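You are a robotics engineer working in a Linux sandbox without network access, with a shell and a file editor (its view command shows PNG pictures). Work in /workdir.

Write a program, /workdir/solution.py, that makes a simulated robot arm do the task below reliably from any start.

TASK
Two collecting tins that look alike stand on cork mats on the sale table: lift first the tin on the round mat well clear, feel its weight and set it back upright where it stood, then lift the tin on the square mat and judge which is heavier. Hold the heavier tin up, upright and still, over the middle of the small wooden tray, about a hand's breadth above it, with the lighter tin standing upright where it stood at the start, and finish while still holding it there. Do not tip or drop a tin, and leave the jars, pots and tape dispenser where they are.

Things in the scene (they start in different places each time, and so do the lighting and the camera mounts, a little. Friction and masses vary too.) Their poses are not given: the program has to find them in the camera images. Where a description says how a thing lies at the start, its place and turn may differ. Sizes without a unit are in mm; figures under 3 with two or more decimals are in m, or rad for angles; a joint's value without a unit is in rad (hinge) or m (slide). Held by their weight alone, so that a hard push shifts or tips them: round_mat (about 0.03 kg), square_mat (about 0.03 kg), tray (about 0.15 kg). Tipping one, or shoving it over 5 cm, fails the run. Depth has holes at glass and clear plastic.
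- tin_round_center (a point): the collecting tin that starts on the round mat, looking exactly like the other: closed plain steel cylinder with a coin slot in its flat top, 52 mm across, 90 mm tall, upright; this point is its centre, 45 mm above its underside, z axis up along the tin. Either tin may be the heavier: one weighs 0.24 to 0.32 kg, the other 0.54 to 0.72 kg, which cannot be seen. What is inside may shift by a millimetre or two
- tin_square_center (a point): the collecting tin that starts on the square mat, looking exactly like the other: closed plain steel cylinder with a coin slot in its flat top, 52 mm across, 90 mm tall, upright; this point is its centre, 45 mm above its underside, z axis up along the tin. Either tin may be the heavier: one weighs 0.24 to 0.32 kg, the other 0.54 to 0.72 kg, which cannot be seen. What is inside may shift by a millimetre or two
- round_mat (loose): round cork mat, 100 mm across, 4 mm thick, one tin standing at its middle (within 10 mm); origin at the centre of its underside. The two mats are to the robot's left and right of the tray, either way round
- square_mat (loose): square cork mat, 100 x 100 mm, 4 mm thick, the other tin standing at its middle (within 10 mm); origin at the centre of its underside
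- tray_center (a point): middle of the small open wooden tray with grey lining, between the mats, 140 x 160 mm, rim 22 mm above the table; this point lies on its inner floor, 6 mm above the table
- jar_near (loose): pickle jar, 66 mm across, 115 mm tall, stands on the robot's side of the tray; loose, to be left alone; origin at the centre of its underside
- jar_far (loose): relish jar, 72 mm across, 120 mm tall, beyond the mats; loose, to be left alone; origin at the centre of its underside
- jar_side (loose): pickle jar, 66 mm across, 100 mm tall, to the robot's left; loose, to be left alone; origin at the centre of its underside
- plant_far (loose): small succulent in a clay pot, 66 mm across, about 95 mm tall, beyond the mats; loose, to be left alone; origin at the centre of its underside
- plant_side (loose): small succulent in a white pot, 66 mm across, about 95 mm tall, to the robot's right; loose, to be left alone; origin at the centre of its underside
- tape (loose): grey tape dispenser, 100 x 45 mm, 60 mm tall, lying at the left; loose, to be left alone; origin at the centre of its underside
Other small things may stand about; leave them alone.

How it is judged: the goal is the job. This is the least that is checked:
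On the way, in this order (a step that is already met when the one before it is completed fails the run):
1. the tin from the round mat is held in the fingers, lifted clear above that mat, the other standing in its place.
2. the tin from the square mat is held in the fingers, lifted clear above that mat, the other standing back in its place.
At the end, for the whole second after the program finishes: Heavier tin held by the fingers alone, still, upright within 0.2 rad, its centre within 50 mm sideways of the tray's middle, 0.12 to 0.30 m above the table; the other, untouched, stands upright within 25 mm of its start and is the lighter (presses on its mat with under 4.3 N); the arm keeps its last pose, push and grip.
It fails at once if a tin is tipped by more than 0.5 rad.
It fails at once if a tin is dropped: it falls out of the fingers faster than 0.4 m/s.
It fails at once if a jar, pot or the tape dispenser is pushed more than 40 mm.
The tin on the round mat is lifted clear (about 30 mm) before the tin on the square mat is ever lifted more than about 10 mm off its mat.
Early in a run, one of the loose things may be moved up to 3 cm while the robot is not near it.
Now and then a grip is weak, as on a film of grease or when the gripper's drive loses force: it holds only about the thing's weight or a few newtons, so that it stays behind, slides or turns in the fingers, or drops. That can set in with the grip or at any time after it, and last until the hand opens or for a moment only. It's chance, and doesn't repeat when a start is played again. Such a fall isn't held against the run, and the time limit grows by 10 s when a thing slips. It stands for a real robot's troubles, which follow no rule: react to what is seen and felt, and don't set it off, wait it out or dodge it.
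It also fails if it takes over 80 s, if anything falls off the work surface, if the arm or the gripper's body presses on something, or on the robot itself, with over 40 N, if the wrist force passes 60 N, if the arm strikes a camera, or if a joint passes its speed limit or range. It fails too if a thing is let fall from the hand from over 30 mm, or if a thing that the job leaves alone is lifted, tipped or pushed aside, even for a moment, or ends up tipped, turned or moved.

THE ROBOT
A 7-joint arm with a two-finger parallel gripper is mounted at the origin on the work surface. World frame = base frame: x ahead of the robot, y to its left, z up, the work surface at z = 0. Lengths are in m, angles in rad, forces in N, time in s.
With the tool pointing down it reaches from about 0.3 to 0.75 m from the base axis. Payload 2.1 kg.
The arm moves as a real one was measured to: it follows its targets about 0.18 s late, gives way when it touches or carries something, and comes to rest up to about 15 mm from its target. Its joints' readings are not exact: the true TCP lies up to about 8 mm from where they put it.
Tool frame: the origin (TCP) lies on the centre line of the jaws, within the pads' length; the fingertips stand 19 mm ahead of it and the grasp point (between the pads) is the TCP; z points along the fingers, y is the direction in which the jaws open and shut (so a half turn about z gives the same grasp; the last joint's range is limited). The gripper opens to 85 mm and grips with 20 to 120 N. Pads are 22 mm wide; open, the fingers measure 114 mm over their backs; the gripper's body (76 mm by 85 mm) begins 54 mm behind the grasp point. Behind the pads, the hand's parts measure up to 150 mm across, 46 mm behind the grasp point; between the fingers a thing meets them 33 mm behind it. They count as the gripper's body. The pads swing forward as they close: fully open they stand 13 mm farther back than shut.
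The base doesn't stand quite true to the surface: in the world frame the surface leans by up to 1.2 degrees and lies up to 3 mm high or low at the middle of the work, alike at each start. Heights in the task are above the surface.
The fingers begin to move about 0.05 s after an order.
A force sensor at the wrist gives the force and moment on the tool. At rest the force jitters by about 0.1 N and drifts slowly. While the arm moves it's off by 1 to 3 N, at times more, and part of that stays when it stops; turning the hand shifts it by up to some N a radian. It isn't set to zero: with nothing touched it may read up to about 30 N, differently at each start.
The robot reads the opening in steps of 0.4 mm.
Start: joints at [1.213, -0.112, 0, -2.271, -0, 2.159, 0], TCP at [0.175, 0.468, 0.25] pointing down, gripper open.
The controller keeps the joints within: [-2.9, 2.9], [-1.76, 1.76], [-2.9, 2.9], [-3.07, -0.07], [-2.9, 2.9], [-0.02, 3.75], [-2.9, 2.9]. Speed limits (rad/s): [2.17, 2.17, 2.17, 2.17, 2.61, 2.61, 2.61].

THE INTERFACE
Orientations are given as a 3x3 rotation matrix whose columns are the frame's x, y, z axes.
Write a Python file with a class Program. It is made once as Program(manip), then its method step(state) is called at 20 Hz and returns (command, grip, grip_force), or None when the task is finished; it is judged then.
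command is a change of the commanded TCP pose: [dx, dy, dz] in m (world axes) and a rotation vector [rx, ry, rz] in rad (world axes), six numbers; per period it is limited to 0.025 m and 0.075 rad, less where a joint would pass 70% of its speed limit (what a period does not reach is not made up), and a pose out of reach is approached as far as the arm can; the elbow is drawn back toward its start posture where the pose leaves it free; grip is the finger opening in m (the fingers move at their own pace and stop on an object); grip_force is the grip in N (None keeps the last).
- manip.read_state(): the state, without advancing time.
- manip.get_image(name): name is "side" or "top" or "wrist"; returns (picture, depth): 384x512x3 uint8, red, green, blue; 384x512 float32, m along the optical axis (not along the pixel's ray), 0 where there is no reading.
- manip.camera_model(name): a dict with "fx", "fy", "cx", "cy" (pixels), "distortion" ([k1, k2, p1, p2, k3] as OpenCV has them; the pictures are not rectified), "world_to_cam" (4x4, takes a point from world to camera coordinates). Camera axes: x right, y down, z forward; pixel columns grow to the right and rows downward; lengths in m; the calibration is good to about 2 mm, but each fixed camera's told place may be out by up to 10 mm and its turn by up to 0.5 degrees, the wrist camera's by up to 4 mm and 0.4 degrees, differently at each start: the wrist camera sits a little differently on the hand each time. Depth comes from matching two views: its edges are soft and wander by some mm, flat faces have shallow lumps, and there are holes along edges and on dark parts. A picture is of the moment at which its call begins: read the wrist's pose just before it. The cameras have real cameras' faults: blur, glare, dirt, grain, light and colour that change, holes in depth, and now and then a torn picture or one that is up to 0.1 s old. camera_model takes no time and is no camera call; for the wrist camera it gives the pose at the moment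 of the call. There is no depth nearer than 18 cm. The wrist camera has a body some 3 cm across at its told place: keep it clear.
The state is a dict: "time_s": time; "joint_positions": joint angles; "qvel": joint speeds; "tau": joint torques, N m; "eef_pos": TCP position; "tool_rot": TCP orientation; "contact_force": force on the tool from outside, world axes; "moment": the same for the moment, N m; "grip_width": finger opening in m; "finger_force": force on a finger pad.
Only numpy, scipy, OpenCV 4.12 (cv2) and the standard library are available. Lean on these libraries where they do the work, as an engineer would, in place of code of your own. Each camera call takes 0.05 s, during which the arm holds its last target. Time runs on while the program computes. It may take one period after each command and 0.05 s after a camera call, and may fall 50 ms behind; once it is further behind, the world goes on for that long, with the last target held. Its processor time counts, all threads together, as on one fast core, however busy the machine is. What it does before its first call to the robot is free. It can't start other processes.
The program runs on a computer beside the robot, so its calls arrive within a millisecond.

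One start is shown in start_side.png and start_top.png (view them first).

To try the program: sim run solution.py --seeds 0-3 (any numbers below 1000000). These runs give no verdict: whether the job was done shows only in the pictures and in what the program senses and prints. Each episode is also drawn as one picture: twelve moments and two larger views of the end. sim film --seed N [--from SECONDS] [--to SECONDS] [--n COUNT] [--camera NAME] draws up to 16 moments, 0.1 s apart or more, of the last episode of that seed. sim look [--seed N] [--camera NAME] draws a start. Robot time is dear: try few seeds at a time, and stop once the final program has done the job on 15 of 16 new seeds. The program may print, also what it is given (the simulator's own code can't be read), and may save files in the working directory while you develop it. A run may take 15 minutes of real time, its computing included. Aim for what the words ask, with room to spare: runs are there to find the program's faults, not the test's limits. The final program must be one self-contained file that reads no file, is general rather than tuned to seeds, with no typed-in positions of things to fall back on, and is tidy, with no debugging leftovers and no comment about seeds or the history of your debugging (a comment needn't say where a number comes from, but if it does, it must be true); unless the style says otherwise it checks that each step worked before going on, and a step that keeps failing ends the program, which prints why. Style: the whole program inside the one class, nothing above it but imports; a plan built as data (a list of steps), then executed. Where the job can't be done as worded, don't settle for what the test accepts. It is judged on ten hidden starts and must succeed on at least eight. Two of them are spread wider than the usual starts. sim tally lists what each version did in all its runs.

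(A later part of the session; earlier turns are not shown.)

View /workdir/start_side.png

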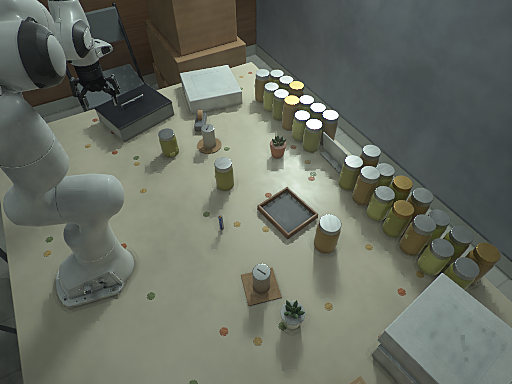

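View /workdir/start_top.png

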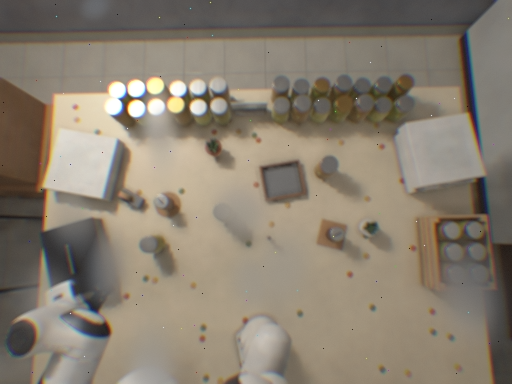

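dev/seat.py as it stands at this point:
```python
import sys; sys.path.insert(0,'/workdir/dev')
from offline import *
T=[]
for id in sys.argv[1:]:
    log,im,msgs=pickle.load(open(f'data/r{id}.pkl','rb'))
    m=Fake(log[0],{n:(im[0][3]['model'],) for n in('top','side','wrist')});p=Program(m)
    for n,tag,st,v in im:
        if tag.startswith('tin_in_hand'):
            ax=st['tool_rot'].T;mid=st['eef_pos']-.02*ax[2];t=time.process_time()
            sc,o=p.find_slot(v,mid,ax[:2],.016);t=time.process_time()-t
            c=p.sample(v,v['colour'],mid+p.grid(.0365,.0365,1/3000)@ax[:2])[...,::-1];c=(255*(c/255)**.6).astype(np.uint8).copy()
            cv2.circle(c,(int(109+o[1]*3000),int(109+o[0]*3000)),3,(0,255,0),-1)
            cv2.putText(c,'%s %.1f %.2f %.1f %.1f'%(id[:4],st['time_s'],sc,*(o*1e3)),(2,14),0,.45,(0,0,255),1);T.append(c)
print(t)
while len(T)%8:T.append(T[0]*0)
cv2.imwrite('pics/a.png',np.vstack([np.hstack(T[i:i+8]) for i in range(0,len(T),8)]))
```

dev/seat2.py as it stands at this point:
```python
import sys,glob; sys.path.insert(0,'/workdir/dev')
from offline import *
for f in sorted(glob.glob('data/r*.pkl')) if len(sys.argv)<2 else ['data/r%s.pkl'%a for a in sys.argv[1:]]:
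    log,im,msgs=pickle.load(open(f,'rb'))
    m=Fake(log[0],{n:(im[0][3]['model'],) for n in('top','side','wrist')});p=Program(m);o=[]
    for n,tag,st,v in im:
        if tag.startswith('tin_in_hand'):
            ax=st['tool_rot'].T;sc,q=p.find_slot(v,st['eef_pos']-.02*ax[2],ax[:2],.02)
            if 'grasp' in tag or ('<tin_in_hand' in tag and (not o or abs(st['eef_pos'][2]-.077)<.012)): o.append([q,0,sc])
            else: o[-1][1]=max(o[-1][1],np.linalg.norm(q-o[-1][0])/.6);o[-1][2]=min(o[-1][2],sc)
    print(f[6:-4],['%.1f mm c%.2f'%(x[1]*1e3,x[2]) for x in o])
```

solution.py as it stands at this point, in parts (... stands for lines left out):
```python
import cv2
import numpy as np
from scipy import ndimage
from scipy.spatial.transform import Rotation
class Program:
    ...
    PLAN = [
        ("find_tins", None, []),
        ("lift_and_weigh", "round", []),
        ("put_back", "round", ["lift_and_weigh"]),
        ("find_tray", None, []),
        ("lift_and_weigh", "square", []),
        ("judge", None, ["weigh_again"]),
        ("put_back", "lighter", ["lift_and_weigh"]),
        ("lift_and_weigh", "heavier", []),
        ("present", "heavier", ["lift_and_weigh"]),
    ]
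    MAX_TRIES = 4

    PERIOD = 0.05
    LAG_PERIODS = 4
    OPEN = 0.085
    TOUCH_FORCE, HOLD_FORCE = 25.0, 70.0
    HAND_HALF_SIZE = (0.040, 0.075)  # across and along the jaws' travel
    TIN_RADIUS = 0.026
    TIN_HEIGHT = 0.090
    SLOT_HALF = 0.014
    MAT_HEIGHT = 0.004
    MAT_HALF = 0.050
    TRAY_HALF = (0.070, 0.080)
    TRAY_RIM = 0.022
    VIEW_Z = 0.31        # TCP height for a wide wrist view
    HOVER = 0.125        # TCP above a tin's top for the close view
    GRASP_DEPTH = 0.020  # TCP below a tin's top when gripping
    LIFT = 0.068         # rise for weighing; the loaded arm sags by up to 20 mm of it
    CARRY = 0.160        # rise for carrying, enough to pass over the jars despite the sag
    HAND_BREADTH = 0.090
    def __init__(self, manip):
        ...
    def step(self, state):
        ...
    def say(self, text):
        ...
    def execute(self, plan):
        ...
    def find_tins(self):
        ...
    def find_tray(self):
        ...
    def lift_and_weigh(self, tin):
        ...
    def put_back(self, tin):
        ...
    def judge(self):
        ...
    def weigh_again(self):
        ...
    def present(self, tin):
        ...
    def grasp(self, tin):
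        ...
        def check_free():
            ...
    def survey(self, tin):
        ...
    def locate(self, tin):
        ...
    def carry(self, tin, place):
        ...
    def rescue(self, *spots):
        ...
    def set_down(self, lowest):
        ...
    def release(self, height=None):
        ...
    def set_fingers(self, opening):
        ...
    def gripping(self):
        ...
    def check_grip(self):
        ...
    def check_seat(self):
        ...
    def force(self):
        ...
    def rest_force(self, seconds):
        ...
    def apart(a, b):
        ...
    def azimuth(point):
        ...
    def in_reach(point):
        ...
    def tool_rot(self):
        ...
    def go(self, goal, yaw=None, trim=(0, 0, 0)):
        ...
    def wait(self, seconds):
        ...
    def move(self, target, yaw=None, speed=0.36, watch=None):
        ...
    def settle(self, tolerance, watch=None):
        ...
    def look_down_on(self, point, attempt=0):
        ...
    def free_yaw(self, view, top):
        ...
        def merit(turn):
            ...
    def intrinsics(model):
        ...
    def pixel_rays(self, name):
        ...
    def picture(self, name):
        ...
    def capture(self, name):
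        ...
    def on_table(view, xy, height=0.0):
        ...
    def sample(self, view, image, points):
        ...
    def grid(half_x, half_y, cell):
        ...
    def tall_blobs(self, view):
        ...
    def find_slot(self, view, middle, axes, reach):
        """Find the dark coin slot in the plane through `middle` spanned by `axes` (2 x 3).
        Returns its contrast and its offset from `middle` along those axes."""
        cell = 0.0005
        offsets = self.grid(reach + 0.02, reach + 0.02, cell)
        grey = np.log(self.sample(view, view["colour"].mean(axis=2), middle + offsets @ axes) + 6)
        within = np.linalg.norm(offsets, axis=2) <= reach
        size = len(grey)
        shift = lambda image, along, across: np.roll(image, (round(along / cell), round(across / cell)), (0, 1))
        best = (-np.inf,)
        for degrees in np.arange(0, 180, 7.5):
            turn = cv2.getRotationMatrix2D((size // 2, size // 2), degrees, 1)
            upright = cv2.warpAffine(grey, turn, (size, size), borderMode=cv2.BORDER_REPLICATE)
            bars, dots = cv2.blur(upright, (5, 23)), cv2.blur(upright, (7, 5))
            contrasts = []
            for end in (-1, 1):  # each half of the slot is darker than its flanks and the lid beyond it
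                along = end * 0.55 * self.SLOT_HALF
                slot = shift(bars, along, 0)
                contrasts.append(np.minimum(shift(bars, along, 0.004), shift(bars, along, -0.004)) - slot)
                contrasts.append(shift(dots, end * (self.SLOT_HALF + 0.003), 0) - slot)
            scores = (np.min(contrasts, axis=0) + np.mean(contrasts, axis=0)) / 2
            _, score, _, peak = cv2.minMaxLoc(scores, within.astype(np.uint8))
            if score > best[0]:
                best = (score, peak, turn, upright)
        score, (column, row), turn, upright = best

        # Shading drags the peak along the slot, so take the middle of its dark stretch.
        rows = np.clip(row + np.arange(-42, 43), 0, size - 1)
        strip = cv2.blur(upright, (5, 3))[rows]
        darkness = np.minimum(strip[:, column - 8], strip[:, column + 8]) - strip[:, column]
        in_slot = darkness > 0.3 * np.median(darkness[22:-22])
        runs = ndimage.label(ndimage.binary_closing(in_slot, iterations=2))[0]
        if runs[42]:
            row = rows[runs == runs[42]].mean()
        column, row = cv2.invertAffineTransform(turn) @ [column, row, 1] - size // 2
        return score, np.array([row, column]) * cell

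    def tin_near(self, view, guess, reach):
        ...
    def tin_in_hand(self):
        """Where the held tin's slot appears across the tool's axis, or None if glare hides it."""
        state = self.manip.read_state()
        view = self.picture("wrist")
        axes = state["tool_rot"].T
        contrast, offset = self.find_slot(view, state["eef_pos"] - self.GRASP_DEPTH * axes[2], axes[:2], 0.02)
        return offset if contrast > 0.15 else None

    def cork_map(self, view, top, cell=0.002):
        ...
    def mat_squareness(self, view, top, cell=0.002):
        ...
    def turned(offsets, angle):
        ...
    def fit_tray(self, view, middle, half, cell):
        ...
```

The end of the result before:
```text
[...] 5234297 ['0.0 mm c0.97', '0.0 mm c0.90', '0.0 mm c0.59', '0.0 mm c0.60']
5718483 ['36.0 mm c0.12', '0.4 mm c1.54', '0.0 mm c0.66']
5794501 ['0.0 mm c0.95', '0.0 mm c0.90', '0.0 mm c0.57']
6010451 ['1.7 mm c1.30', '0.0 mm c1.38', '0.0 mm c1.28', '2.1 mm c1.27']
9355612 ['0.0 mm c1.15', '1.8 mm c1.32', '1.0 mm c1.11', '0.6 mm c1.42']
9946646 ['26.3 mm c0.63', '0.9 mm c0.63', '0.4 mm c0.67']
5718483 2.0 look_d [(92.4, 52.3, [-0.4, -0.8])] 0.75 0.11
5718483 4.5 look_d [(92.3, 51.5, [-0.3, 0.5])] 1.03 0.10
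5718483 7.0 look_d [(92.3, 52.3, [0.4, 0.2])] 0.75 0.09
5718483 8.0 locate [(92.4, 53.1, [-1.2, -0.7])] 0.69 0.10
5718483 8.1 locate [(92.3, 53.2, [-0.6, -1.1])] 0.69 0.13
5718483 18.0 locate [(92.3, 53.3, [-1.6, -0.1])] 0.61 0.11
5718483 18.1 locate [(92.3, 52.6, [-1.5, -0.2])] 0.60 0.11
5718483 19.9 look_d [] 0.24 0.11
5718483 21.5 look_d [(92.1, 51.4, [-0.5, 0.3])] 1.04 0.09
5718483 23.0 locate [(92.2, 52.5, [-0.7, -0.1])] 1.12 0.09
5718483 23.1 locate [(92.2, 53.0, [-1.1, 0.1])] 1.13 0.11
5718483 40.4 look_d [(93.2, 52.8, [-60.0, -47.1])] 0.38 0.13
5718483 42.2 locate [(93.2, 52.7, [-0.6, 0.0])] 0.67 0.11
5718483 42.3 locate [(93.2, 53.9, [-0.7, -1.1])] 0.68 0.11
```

```bash
cd /workdir; sed -i 's/ax\[:2\],.016)/ax[:2],.02)/' dev/seat.py; python3 dev/seat.py 9946646 5718483; cp pics/a.png pics/b.png; python3 - <<'E'
s=open('solution.py').read()
def rep(a,b):
    global s
    assert a in s,a
    s=s.replace(a,b)
rep('''spanned by `axes` (2 x 3).
        Returns its contrast and its offset from `middle` along those axes."""''','''spanned by `axes` (2 x 3), at most
        `reach` away along each. Returns its contrast and its offset from `middle` along the axes."""''')
rep('self.grid(reach + 0.02, reach + 0.02, cell)','self.grid(np.max(reach) + 0.02, np.max(reach) + 0.02, cell)')
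rep('within = np.linalg.norm(offsets, axis=2) <= reach','within = (np.linalg.norm(offsets / reach, axis=2) <= 1).astype(np.uint8)')
rep('cv2.minMaxLoc(scores, within.astype(np.uint8))','cv2.minMaxLoc(scores, cv2.warpAffine(within, turn, (size, size)))')
rep('''        contrast, offset = self.find_slot(view, state["eef_pos"] - self.GRASP_DEPTH * axes[2], axes[:2], 0.02)
''','''        middle = state["eef_pos"] - self.GRASP_DEPTH * axes[2] - 0.006 * axes[0]  # a slide shows toward -x
        contrast, offset = self.find_slot(view, middle, axes[:2], (0.014, 0.008))
''')
open('solution.py','w').write(s)
E
sed -i "s/-.02\*ax\[2\],ax\[:2\],.02)/-.02*ax[2]-.006*ax[0],ax[:2],(.014,.008))/" dev/seat2.py; python3 dev/seat2.py
```

View /workdir/pics/b.png

```text
0.06356676899999991
10984481 ['0.0 mm c0.88', '0.0 mm c0.77']
11541337 ['0.0 mm c1.26', '0.4 mm c0.51', '0.9 mm c0.94']
12300348 ['0.0 mm c1.27', '0.0 mm c1.28', '0.0 mm c1.00', '0.0 mm c0.83']
13247048 ['0.9 mm c1.43', '0.0 mm c1.13', '0.0 mm c0.76']
14242614 ['0.0 mm c1.12', '0.0 mm c1.65', '0.4 mm c1.08']
14290348 ['0.9 mm c1.23', '0.6 mm c0.84']
14878504 ['0.0 mm c1.56', '0.0 mm c1.80', '0.0 mm c1.29', '0.8 mm c1.21']
15317536 ['0.0 mm c0.58', '0.4 mm c0.85', '1.7 mm c0.56']
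15377245 ['0.0 mm c1.92', '0.0 mm c0.42', '0.4 mm c1.41']
1776452 ['0.8 mm c0.85', '0.0 mm c0.57']
2141645 ['0.0 mm c1.40', '0.4 mm c1.10']
5234297 ['0.0 mm c0.97', '0.0 mm c0.90', '0.0 mm c0.59', '0.0 mm c0.60']
5718483 ['0.8 mm c0.06', '0.4 mm c1.54', '0.0 mm c0.66']
5794501 ['0.0 mm c0.95', '0.0 mm c0.89', '0.0 mm c0.57']
6010451 ['1.3 mm c1.31', '0.0 mm c1.38', '0.0 mm c1.28', '2.1 mm c1.26']
9355612 ['0.0 mm c1.12', '1.9 mm c1.31', '0.9 mm c1.11', '1.6 mm c1.42']
9946646 ['0.0 mm c0.60', '0.8 mm c0.62', '0.9 mm c0.65']
```

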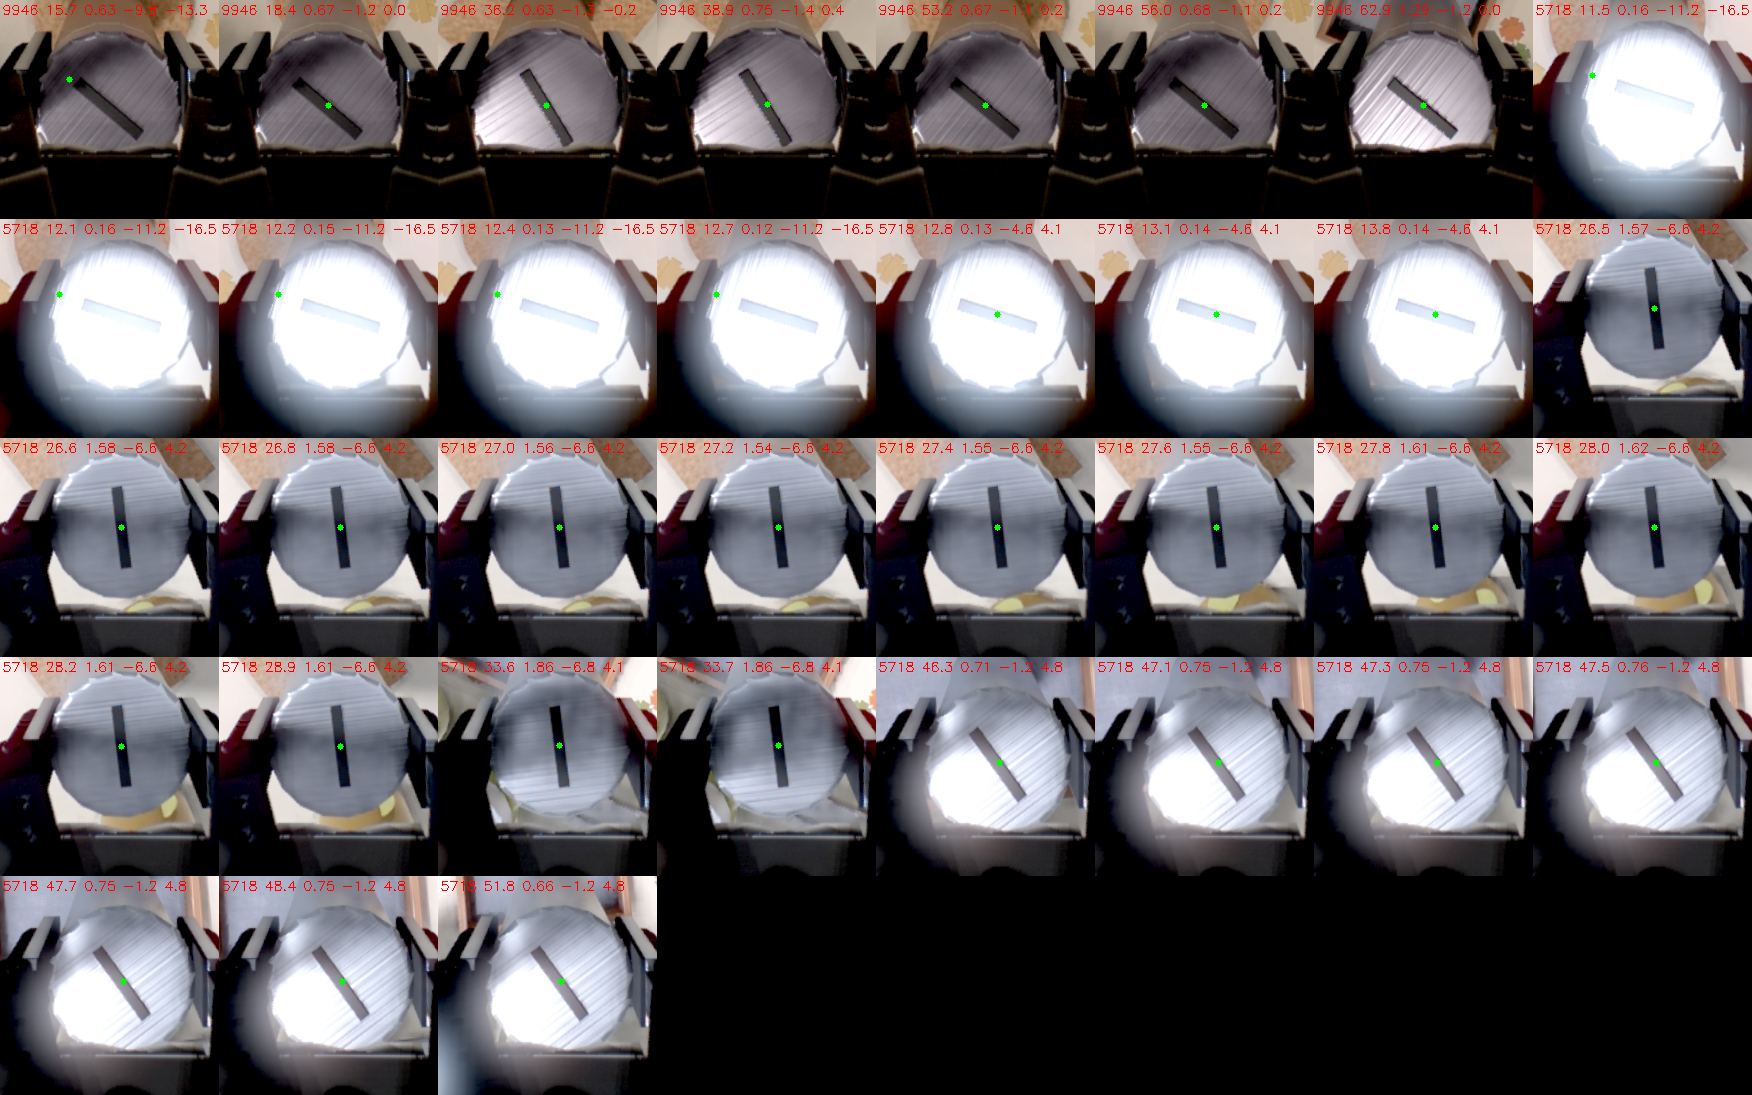

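```bash
cd /workdir; sed -i 's/MAX_TRIES = 4/MAX_TRIES = 5/' solution.py; sed -n 1,400p solution.py; awk 'length>115' solution.py
```

```text
import cv2
import numpy as np
from scipy import ndimage
from scipy.spatial.transform import Rotation


class Program:
    """Weighs two look-alike tins by hand and holds the heavier one over the tray.

    Each step of the plan is a generator that yields one command per period and
    raises RuntimeError when its own check fails. The fixed cameras say where to
    look; everything the hand touches is measured with the wrist camera.
    """

    # (step, tin it acts on, steps to run before it is tried again)
    PLAN = [
        ("find_tins", None, []),
        ("lift_and_weigh", "round", []),
        ("put_back", "round", ["lift_and_weigh"]),
        ("find_tray", None, []),
        ("lift_and_weigh", "square", []),
        ("judge", None, ["weigh_again"]),
        ("put_back", "lighter", ["lift_and_weigh"]),
        ("lift_and_weigh", "heavier", []),
        ("present", "heavier", ["lift_and_weigh"]),
    ]
    MAX_TRIES = 5

    PERIOD = 0.05
    LAG_PERIODS = 4
    OPEN = 0.085
    TOUCH_FORCE, HOLD_FORCE = 25.0, 70.0
    HAND_HALF_SIZE = (0.040, 0.075)  # across and along the jaws' travel

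    TIN_RADIUS = 0.026
    TIN_HEIGHT = 0.090
    SLOT_HALF = 0.014
    MAT_HEIGHT = 0.004
    MAT_HALF = 0.050
    TRAY_HALF = (0.070, 0.080)
    TRAY_RIM = 0.022

    VIEW_Z = 0.31        # TCP height for a wide wrist view
    HOVER = 0.125        # TCP above a tin's top for the close view
    GRASP_DEPTH = 0.020  # TCP below a tin's top when gripping
    LIFT = 0.068         # rise for weighing; the loaded arm sags by up to 20 mm of it
    CARRY = 0.160        # rise for carrying, enough to pass over the jars despite the sag
    HAND_BREADTH = 0.090

    def __init__(self, manip):
        cv2.setNumThreads(1)
        self.manip = manip
        self.state = manip.read_state()
        rot = self.state["tool_rot"]
        self.goal = np.array(self.state["eef_pos"], float)
        self.yaw = np.arctan2(rot[1, 0], rot[0, 0])
        self.trail = [self.goal] * self.LAG_PERIODS
        self.speed = 0.0
        self.grip, self.squeeze = self.OPEN, self.TOUCH_FORCE
        self.rays = {name: self.pixel_rays(name) for name in ("top", "side", "wrist")}
        self.tins = {}
        self.held = None
        self.tray = None
        self.overview = []
        self.runner = self.execute(self.PLAN)

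    # ------------------------------------------------------------- execution

    def step(self, state):
        elapsed = max(state["time_s"] - self.state["time_s"], self.PERIOD)
        self.speed = np.linalg.norm(state["eef_pos"] - self.state["eef_pos"]) / elapsed
        self.state = state
        command = next(self.runner, None)
        return None if command is None else (command, self.grip, self.squeeze)

    def say(self, text):
        print(f"[{self.state['time_s']:5.1f} s] {text}")

    def execute(self, plan):
        queue, failures = list(plan), {}
        while queue:
            name, role, repairs = entry = queue.pop(0)
            label = f"{name}({role or ''})"
            try:
                yield from getattr(self, name)(*([self.tins[role]] if role else []))
            except RuntimeError as trouble:
                failures[label] = failures.get(label, 0) + 1
                self.say(f"{label} failed: {trouble}")
                if failures[label] >= self.MAX_TRIES:
                    self.say(f"giving up: {label} failed {self.MAX_TRIES} times")
                    return
                queue = [(repair, role, []) for repair in repairs] + [entry] + queue
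        self.say("done: holding the heavier tin over the tray")

    # ----------------------------------------------------------------- steps

    def find_tins(self):
        """Look at the likeliest places until two tins on mats have been seen."""
        self.overview = [self.capture(name) for name in ("top", "side")]
        guesses = []
        for view, doubt in zip(self.overview, (0.0, 1.0)):
            for blob in self.tall_blobs(view):
                misfit = abs(blob["height"] - 0.093) / 0.003 + abs(blob["width"] - 0.05) / 0.006
                if self.in_reach(blob["top"]) and misfit < 8:
                    misfit += 3.0 * (self.cork_map(view, blob["top"]) is None)
                    guesses.append((misfit + doubt, blob["top"]))
        guesses = [top for _, top in sorted(guesses, key=lambda guess: guess[0])]
        guesses[:2] = sorted(guesses[:2], key=lambda top: self.apart(top, self.goal))

        found, visited = [], []
        for guess in guesses:
            if len(found) == 2 or len(visited) == 5:
                break
            if any(self.apart(guess, place) < 0.06 for place in visited + [t["top"] for t in found]):
                continue
            visited.append(guess)
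            for attempt in range(2):
                view = yield from self.look_down_on(guess, attempt)
                top = self.tin_near(view, guess, 0.07)
                squareness = None if top is None else self.mat_squareness(view, top)
                if squareness is not None:
                    found.append({"top": top, "squareness": squareness})
                    break
        if len(found) < 2:
            raise RuntimeError(f"saw {len(found)} of the two tins")
        found.sort(key=lambda tin: tin["squareness"])
        if found[1]["squareness"] - found[0]["squareness"] < 0.4:
            raise RuntimeError("cannot tell the round mat from the square one")
        for name, tin in zip(("round", "square"), found):
            self.tins[name] = dict(tin, name=name, home=None, yaw=None, weight=None)
            self.say(f"{name} mat: tin at {tin['top'].round(3)}, squareness {tin['squareness']:.2f}")

    def find_tray(self):
        ends = np.array([self.tins[name]["top"][:2] for name in ("round", "square")])
        middle = ends.mean(axis=0)
        half = np.array([0.35, max(abs(ends[0, 1] - ends[1, 1]) / 2 - 0.03, 0.05)])
        guesses = [self.fit_tray(view, middle, half, 0.004)[1] for view in self.overview]
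        for attempt, guess in enumerate(guesses):
            view = yield from self.look_down_on(guess, attempt)
            score, centre = self.fit_tray(view, guess[:2], np.array([0.08, 0.08]), 0.002)
            if score > 0.3:
                self.tray = centre
                self.say(f"tray at {centre.round(3)}, fit {score:.2f}")
                return
        self.overview = [self.capture(name) for name in ("top", "side")]
        raise RuntimeError("the wrist camera does not see the tray")

    def lift_and_weigh(self, tin):
        if self.held is tin:
            return
        yield from self.grasp(tin)
        try:
            self.check_grip()
            lift = self.move(tin["grasp"] + [0, 0, self.LIFT], speed=0.08, watch=self.check_grip)
            for count, command in enumerate(lift):
                yield command
                if count % 3 == 0 and self.state["eef_pos"][2] > tin["grasp"][2] + 0.004:
                    self.check_seat()
            yield from self.settle(0.025, watch=self.check_grip)
            weight = tin["tare"] - (yield from self.rest_force(0.4))
            self.check_grip()
            if weight < 1.2:
                raise RuntimeError(f"only {weight:.1f} N hangs in the fingers")
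            self.check_seat()
        except RuntimeError:
            yield from self.rescue(tin["grasp"])
            raise
        tin["weight"] = weight
        self.say(f"the {tin['name']} mat's tin weighs {weight:.2f} N")

    def put_back(self, tin):
        if self.held is tin:
            home = tin["home"] - [0, 0, self.GRASP_DEPTH]
            try:
                if self.apart(self.goal, home) > 0.04:
                    yield from self.carry(tin, home)
            except RuntimeError:
                yield from self.rescue(tin["grasp"], home)
                raise
            yield from self.set_down(home)
            yield from self.locate(tin)
        offset = self.apart(tin["top"], tin["home"])
        if offset > 0.015:
            raise RuntimeError(f"the tin stands {offset * 1000:.0f} mm from its place")
        self.say(f"the {tin['name']} mat's tin stands {offset * 1000:.0f} mm from its place")

    def judge(self):
        lighter, heavier = sorted((self.tins["round"], self.tins["square"]), key=lambda t: t["weight"])
        if heavier["weight"] - lighter["weight"] < 1.2:
            raise RuntimeError("the two weights are too close to trust")
        self.tins.update(lighter=lighter, heavier=heavier)
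        self.say(f"the {heavier['name']} mat's tin is the heavier")
        yield from ()

    def weigh_again(self):
        for down, up in (("square", "round"), ("round", "square")):
            yield from self.put_back(self.tins[down])
            yield from self.lift_and_weigh(self.tins[up])

    def present(self, tin):
        if self.held is not tin:
            raise RuntimeError("the tin is not in the hand")
        below_tcp = self.TIN_HEIGHT - self.GRASP_DEPTH
        try:
            yield from self.carry(tin, self.tray)
            target = self.tray + [0, 0, self.TRAY_RIM + self.HAND_BREADTH + below_tcp]
            yield from self.move(target, speed=0.12, watch=self.check_grip)
            yield from self.settle(0.010, watch=self.check_grip)
            load = tin["tare"] - (yield from self.rest_force(0.3))
            self.check_grip()
            self.check_seat()
        except RuntimeError:
            yield from self.rescue(tin["grasp"], self.tray + [0, 0, below_tcp])
            raise
        miss = self.apart(self.state["eef_pos"], self.tray)
        if miss > 0.025:
            raise RuntimeError(f"the hand stops {miss * 1000:.0f} mm from the tray's middle")
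        self.say(f"{load:.1f} N held {miss * 1000:.0f} mm from the tray's middle")

    # -------------------------------------------------------------- handling

    def grasp(self, tin):
        if self.held is not None:
            yield from self.put_back(self.held)
        if tin["yaw"] is None:
            yield from self.survey(tin)
        yield from self.move(tin["top"] + [0, 0, self.HOVER], tin["yaw"])
        yield from self.locate(tin)
        top = tin["top"]
        if tin["home"] is None:
            tin["home"] = top

        free = self.force()

        def check_free():
            if abs(self.force() - free) > 10:
                raise RuntimeError("the hand touched something on the way down")

        try:
            yield from self.move(top + [0, 0, 0.025], speed=0.18, watch=check_free)
            yield from self.settle(0.007, watch=check_free)
            yield from self.move(top - [0, 0, self.GRASP_DEPTH], speed=0.08, watch=check_free)
            yield from self.settle(0.003, watch=check_free)
            tin["tare"] = yield from self.rest_force(0.25)
            yield from self.set_fingers(0.0)
            if abs(self.state["grip_width"] - 2 * self.TIN_RADIUS) > 0.005:
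                raise RuntimeError(f"the fingers closed to {self.state['grip_width'] * 1000:.0f} mm")
        except RuntimeError:
            yield from self.release()
            raise
        self.squeeze = self.HOLD_FORCE
        yield from self.wait(0.3)
        self.held = tin
        tin["grasp"] = self.goal.copy()
        tin["seat"] = self.tin_in_hand()

    def survey(self, tin):
        """Find the tin and its neighbours from well above and choose the turn of the hand."""
        for attempt in range(3):
            view = yield from self.look_down_on(tin["top"], attempt)
            top = self.tin_near(view, tin["top"], 0.06 + 0.05 * attempt)
            others = [other["top"] for other in self.tins.values() if other is not tin]
            if top is not None and all(self.apart(top, other) > 0.04 for other in others):
                tin.update(top=top, yaw=self.free_yaw(view, top))
                return
        raise RuntimeError("no upright tin to be seen where it was left")

    def locate(self, tin):
        """Measure a standing tin from just above it; two pictures must agree."""
        yield from self.settle(0.008)
        last = None
        for attempt in range(6):
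            if attempt in (2, 4):  # a different view moves any glare off the tin
                side = self.tool_rot()[:, 1] * 0.03 * (attempt - 3)
                yield from self.move(tin["top"] + side + [0, 0, self.HOVER + 0.03])
                yield from self.settle(0.008)
            yield from self.wait(0.1)
            top = self.tin_near(self.capture("wrist"), tin["top"], 0.07)
            if top is not None and last is not None and np.linalg.norm(top - last) < 0.003:
                tin["top"] = (top + last) / 2
                return
            last = top
        tin["yaw"] = None
        raise RuntimeError("no upright tin to be seen under the hand")

    def carry(self, tin, place):
        height = tin["grasp"][2] + self.CARRY
        yaw = self.yaw + self.azimuth(place) - self.azimuth(self.goal)
        yield from self.move([*self.goal[:2], height], speed=0.18, watch=self.check_grip)
        yield from self.move([*place[:2], height], yaw, speed=0.25, watch=self.check_grip)

    def rescue(self, *spots):
        """The grip is failing: stand the tin on the nearest safe spot."""
        yield from self.set_down(min(spots, key=lambda spot: self.apart(spot, self.goal)))

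    def set_down(self, lowest):
        """Lower the held tin until it stands, let go and rise. `lowest` is the
        TCP's place with the tin standing, had it not slid in the fingers."""
        tin = self.held
        if self.gripping() and self.apart(self.goal, lowest) > 0.002:
            for command in self.move([*lowest[:2], self.goal[2]], speed=0.15):
                yield command
                if not self.gripping():
                    break
        while self.gripping():
            gap = self.state["eef_pos"][2] - lowest[2]
            if gap < -0.008 or self.goal[2] < lowest[2] - 0.04:
                break
            if gap < 0.002 or self.force() - tin["tare"] > 1.5:
                if tin["tare"] - (yield from self.rest_force(0.15)) < 0.8:
                    break  # the weight is off the fingers
                yield from self.go(self.goal - [0, 0, 0.003])
            else:
                speed = np.clip(1.8 * (gap - 0.005), 0.025, 0.08)
                yield from self.go(self.goal - [0, 0, speed * self.PERIOD], trim=(1, 1, 0))
        tin["top"] = np.array([*self.state["eef_pos"][:2], tin["top"][2]])
        if not self.gripping() or self.apart(tin["top"], tin["home"]) > 0.02:
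            tin["yaw"] = None
        self.held = None
        yield from self.release(tin["top"][2] + self.HOVER)

    def release(self, height=None):
        yield from self.set_fingers(self.OPEN)
        height = self.goal[2] + self.HOVER if height is None else max(height, self.goal[2])
        yield from self.move([*self.goal[:2], height], speed=0.12)

    def set_fingers(self, opening):
        self.grip, self.squeeze = opening, self.TOUCH_FORCE
        yield from self.wait(0.3)
        for _ in range(30):
            before = self.state["grip_width"]
            yield from self.wait(0.1)
            if abs(self.state["grip_width"] - before) < 0.0006:
                return

    def gripping(self):
        return self.state["grip_width"] > 2 * self.TIN_RADIUS - 0.008

    def check_grip(self):
        if not self.gripping():
            raise RuntimeError("the tin slipped out of the fingers")
        if self.state["finger_force"] < 0.5 * self.HOLD_FORCE:
            raise RuntimeError(f"the grip fell to {self.state['finger_force']:.0f} N")

    def check_seat(self):
        """Compare the slot with where it was when the tin was gripped. The lid is too near for
        depth, but the camera looks from one side, so a slide shows as a shift 0.6 times as long."""
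        for _ in range(2):
            seat = None if self.held["seat"] is None else self.tin_in_hand()
            if seat is None:
                return
            shift = np.linalg.norm(seat - self.held["seat"]) / 0.6
            if shift <= 0.006:
                return
        raise RuntimeError(f"the tin slid {shift * 1000:.0f} mm in the fingers")

    def force(self):
        return self.state["contact_force"][2]

    def rest_force(self, seconds):
        yield from self.wait(0.1)
        samples = []
        for _ in range(round(seconds / self.PERIOD)):
            yield from self.go(self.goal)
            samples.append(self.force())
        return np.median(samples)

    # ---------------------------------------------------------------- motion

    @staticmethod
    def apart(a, b):
        return np.hypot(a[0] - b[0], a[1] - b[1])

    @staticmethod
    def azimuth(point):
        return np.arctan2(point[1], point[0])

    @staticmethod
    def in_reach(point):
        return point[0] > 0.15 and 0.25 < np.hypot(point[0], point[1]) < 0.8

    def tool_rot(self):
        c, s = np.cos(self.yaw), np.sin(self.yaw)
        return np.array([[c, s, 0], [s, -c, 0], [0, 0, -1]])

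    def go(self, goal, yaw=None, trim=(0, 0, 0)):
        """One period toward `goal`; on the `trim` axes the arm's own error is worked off too."""
        yaw = self.yaw if yaw is None else yaw
        error = np.clip(self.trail[0] - self.state["eef_pos"], -0.02, 0.02)
        command = np.r_[goal - self.goal + 0.13 * error * trim, 0, 0, yaw - self.yaw]
        self.goal, self.yaw = goal, yaw
        self.trail = self.trail[1:] + [goal]
        yield command

    def wait(self, seconds):
        for _ in range(round(seconds / self.PERIOD)):
            yield from self.go(self.goal)

    def move(self, target, yaw=None, speed=0.36, watch=None):
        """Smooth straight move with the tool pointing down; `speed` is its peak."""
            rim, around, floor = (outside > -0.008) & (outside < 0), (outside > 0.008) & (outside < 0.018), outside < -0.018
            _, score, _, (column, row) = cv2.minMaxLoc(cv2.matchTemplate(relief, shape.astype(np.float32), cv2.TM_CCORR))
```

```bash
cd /workdir; python3 - <<'E'
s=open('solution.py').read()
def rep(a,b):
    global s
    assert a in s,a
    s=s.replace(a,b)
rep('''        if tin["yaw"] is None:
            yield from self.survey(tin)
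        yield from self.move(tin["top"] + [0, 0, self.HOVER], tin["yaw"])
''','''        yaw = yield from self.survey(tin)
        yield from self.move(tin["top"] + [0, 0, self.HOVER], yaw)
''')
rep('''                tin.update(top=top, yaw=self.free_yaw(view, top))
                return
''','''                tin["top"] = top
                return self.free_yaw(view, top)
''')
rep('''        tin["yaw"] = None
        raise''','''        raise''')
rep('home=None, yaw=None, ','home=None, ')
rep('''        if not self.gripping() or self.apart(tin["top"], tin["home"]) > 0.02:
            tin["yaw"] = None
''','''        if not self.gripping():  # keep the shut fingers off the fallen tin's lid
            yield from self.go(self.goal + [0, 0, 0.015])
''')
rep('''            rim, around, floor = (outside > -0.008) & (outside < 0), (outside > 0.008) & (outside < 0.018), outside < -0.018
''','''            rim = (outside > -0.008) & (outside < 0)
            around = (outside > 0.008) & (outside < 0.018)
            floor = outside < -0.018
''')
rep('''            _, score, _, (column, row) = cv2.minMaxLoc(cv2.matchTemplate(relief, shape.astype(np.float32), cv2.TM_CCORR))
''','''            scores = cv2.matchTemplate(relief, shape.astype(np.float32), cv2.TM_CCORR)
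            _, score, _, (column, row) = cv2.minMaxLoc(scores)
''')
rep('''    HAND_BREADTH = 0.090
''','''    HAND_BREADTH = 0.090  # gap between the tray's rim and the tin at the end
''')
open('solution.py','w').write(s)
E
sim run solution.py --seeds 100-107
```

```text
seed 100: ran (47.03 s, 0.07 s of it while the program computed)
  peaks (forces smoothed over 0.04 s; joint_speed as a share of its limit): {'wrist_N': 7.1, 'joint_speed': 0.43}
  printed:
    [  4.4 s] round mat: tin at [0.513 0.207 0.098], squareness -0.79
    [  4.4 s] square mat: tin at [ 0.482 -0.235  0.094], squareness 0.57
    [ 13.4 s] the round mat's tin weighs 5.71 N
    [ 17.9 s] the round mat's tin stands 5 mm from its place
    [ 19.5 s] tray at [0.62  0.06  0.006], fit 0.78
    [ 28.2 s] the square mat's tin weighs 2.66 N
    [ 28.2 s] the round mat's tin is the heavier
    [ 32.4 s] the square mat's tin stands 5 mm from its place
    [ 41.4 s] the round mat's tin weighs 5.82 N
    [ 45.7 s] 6.0 N held 5 mm from the tray's middle
    [ 45.7 s] done: holding the heavier tin over the tray
seed 101: ran (43.87 s, 0.32 s of it while the program computed)
  peaks (forces smoothed over 0.04 s; joint_speed as a share of its limit): {'wrist_N': 8.48, 'joint_speed': 0.44}
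  printed:
    [  5.0 s] round mat: tin at [ 0.436 -0.333  0.093], squareness -0.79
    [  5.0 s] square mat: tin at [0.577 0.132 0.1  ], squareness 0.86
    [ 13.3 s] lift_and_weigh(round) failed: the grip fell to 7 N
    [ 21.8 s] the round mat's tin weighs 2.89 N
    [ 26.4 s] the round mat's tin stands 0 mm from its place
    [ 28.5 s] tray at [ 0.643 -0.063  0.006], fit 0.83
    [ 38.1 s] the square mat's tin weighs 7.33 N
    [ 38.1 s] the square mat's tin is the heavier
    [ 38.1 s] the round mat's tin stands 0 mm from its place
    [ 42.5 s] 7.3 N held 5 mm from the tray's middle
    [ 42.5 s] done: holding the heavier tin over the tray
seed 102: ran (34.4 s, 0.25 s of it while the program computed)
  peaks (forces smoothed over 0.04 s; joint_speed as a share of its limit): {'wrist_N': 7.54, 'joint_speed': 0.32}
  printed:
    [  4.3 s] round mat: tin at [0.394 0.369 0.094], squareness -0.84
    [  4.3 s] square mat: tin at [ 0.393 -0.174  0.089], squareness 0.80
    [ 13.7 s] the round mat's tin weighs 3.00 N
    [ 17.9 s] the round mat's tin stands 4 mm from its place
    [ 19.9 s] tray at [0.534 0.032 0.001], fit 0.75
    [ 28.6 s] the square mat's tin weighs 6.15 N
    [ 28.6 s] the square mat's tin is the heavier
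    [ 28.6 s] the round mat's tin stands 4 mm from its place
    [ 33.0 s] 6.0 N held 5 mm from the tray's middle
    [ 33.0 s] done: holding the heavier tin over the tray
seed 103: stopped at 80.00 s: out of time (80.0 s, 0.28 s of it while the program computed)
  peaks (forces smoothed over 0.04 s; joint_speed as a share of its limit): {'wrist_N': 7.43, 'joint_speed': 0.5}
  printed:
    [  5.5 s] round mat: tin at [ 0.606 -0.244  0.095], squareness -0.66
    [  5.5 s] square mat: tin at [0.484 0.123 0.096], squareness 0.89
    [ 19.3 s] lift_and_weigh(round) failed: the tin slid 11 mm in the fingers
    [ 30.8 s] lift_and_weigh(round) failed: the tin slid 9 mm in the fingers
    [ 38.8 s] the round mat's tin weighs 6.85 N
    [ 44.7 s] the round mat's tin stands 2 mm from its place
    [ 46.4 s] tray at [ 0.635 -0.032  0.004], fit 0.80
    [ 56.2 s] the square mat's tin weighs 2.75 N
    [ 56.2 s] the round mat's tin is the heavier
    [ 60.3 s] the square mat's tin stands 2 mm from its place
    [ 72.9 s] lift_and_weigh(heavier) failed: the tin slid 10 mm in the fingers
seed 104: ran (49.7 s, 0.1 s of it while the program computed)
  peaks (forces smoothed over 0.04 s; joint_speed as a share of its limit): {'wrist_N': 8.3, 'joint_speed': 0.57}
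  printed:
    [  5.0 s] round mat: tin at [0.669 0.209 0.102], squareness -0.76
    [  5.0 s] square mat: tin at [ 0.563 -0.283  0.096], squareness 0.24
    [ 14.7 s] the round mat's tin weighs 6.66 N
    [ 19.2 s] the round mat's tin stands 5 mm from its place
    [ 20.8 s] tray at [0.523 0.017 0.005], fit 0.74
    [ 29.6 s] the square mat's tin weighs 3.26 N
    [ 29.6 s] the round mat's tin is the heavier
    [ 34.1 s] the square mat's tin stands 5 mm from its place
    [ 43.9 s] the round mat's tin weighs 6.91 N
    [ 48.4 s] 6.8 N held 3 mm from the tray's middle
    [ 48.4 s] done: holding the heavier tin over the tray
seed 105: ran (37.28 s, 0.08 s of it while the program computed)
  peaks (forces smoothed over 0.04 s; joint_speed as a share of its limit): {'wrist_N': 8.44, 'joint_speed': 0.4}
  printed:
    [  4.8 s] round mat: tin at [0.534 0.309 0.1  ], squareness -0.78
    [  4.8 s] square mat: tin at [ 0.676 -0.256  0.099], squareness 0.49
    [ 14.1 s] the round mat's tin weighs 2.61 N
    [ 18.4 s] the round mat's tin stands 2 mm from its place
    [ 20.1 s] tray at [0.646 0.129 0.007], fit 0.78
    [ 30.9 s] the square mat's tin weighs 6.99 N
    [ 30.9 s] the square mat's tin is the heavier
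    [ 30.9 s] the round mat's tin stands 2 mm from its place
    [ 35.9 s] 6.9 N held 3 mm from the tray's middle
    [ 35.9 s] done: holding the heavier tin over the tray
seed 106: ran (73.13 s, 0.13 s of it while the program computed)
  peaks (forces smoothed over 0.04 s; joint_speed as a share of its limit): {'wrist_N': 8.01, 'joint_speed': 0.34}
  printed:
    [  4.5 s] round mat: tin at [ 0.558 -0.193  0.096], squareness -0.77
    [  4.5 s] square mat: tin at [0.504 0.325 0.1  ], squareness 0.82
    [ 15.6 s] lift_and_weigh(round) failed: the tin slid 21 mm in the fingers
    [ 25.8 s] lift_and_weigh(round) failed: the tin slid 22 mm in the fingers
    [ 33.5 s] the round mat's tin weighs 2.99 N
    [ 38.1 s] the round mat's tin stands 3 mm from its place
    [ 39.7 s] tray at [ 0.621 -0.034  0.006], fit 0.82
    [ 48.5 s] the square mat's tin weighs 6.64 N
    [ 48.5 s] the square mat's tin is the heavier
    [ 48.5 s] the round mat's tin stands 3 mm from its place
    [ 58.7 s] present(heavier) failed: the tin slid 11 mm in the fingers
    [ 68.2 s] the square mat's tin weighs 6.96 N
    [ 71.8 s] 6.7 N held 3 mm from the tray's middle
    [ 71.8 s] done: holding the heavier tin over the tray
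seed 107: ran (49.38 s, 0.17 s of it while the program computed)
  peaks (forces smoothed over 0.04 s; joint_speed as a share of its limit): {'wrist_N': 7.55, 'joint_speed': 0.44}
  printed:
    [  4.6 s] round mat: tin at [0.557 0.265 0.097], squareness -0.77
    [  4.6 s] square mat: tin at [ 0.512 -0.208  0.092], squareness 0.81
    [ 14.5 s] the round mat's tin weighs 6.21 N
    [ 19.0 s] the round mat's tin stands 3 mm from its place
    [ 20.9 s] tray at [0.541 0.045 0.001], fit 0.77
    [ 29.3 s] the square mat's tin weighs 2.64 N
    [ 29.3 s] the round mat's tin is the heavier
    [ 33.6 s] the square mat's tin stands 3 mm from its place
    [ 43.6 s] the round mat's tin weighs 6.31 N
    [ 48.0 s] 6.3 N held 3 mm from the tray's middle
    [ 48.0 s] done: holding the heavier tin over the tray
seed 100 drawn, picture: /workdir/pics/film_33_100.png
seed 101 drawn, picture: /workdir/pics/film_33_101.png
seed 102 drawn, picture: /workdir/pics/film_33_102.png
seed 103 drawn, picture: /workdir/pics/film_33_103.png
seed 104 drawn, picture: /workdir/pics/film_33_104.png
seed 105 drawn, picture: /workdir/pics/film_33_105.png
seed 106 drawn, picture: /workdir/pics/film_33_106.png
seed 107 drawn, picture: /workdir/pics/film_33_107.png
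8 run
```

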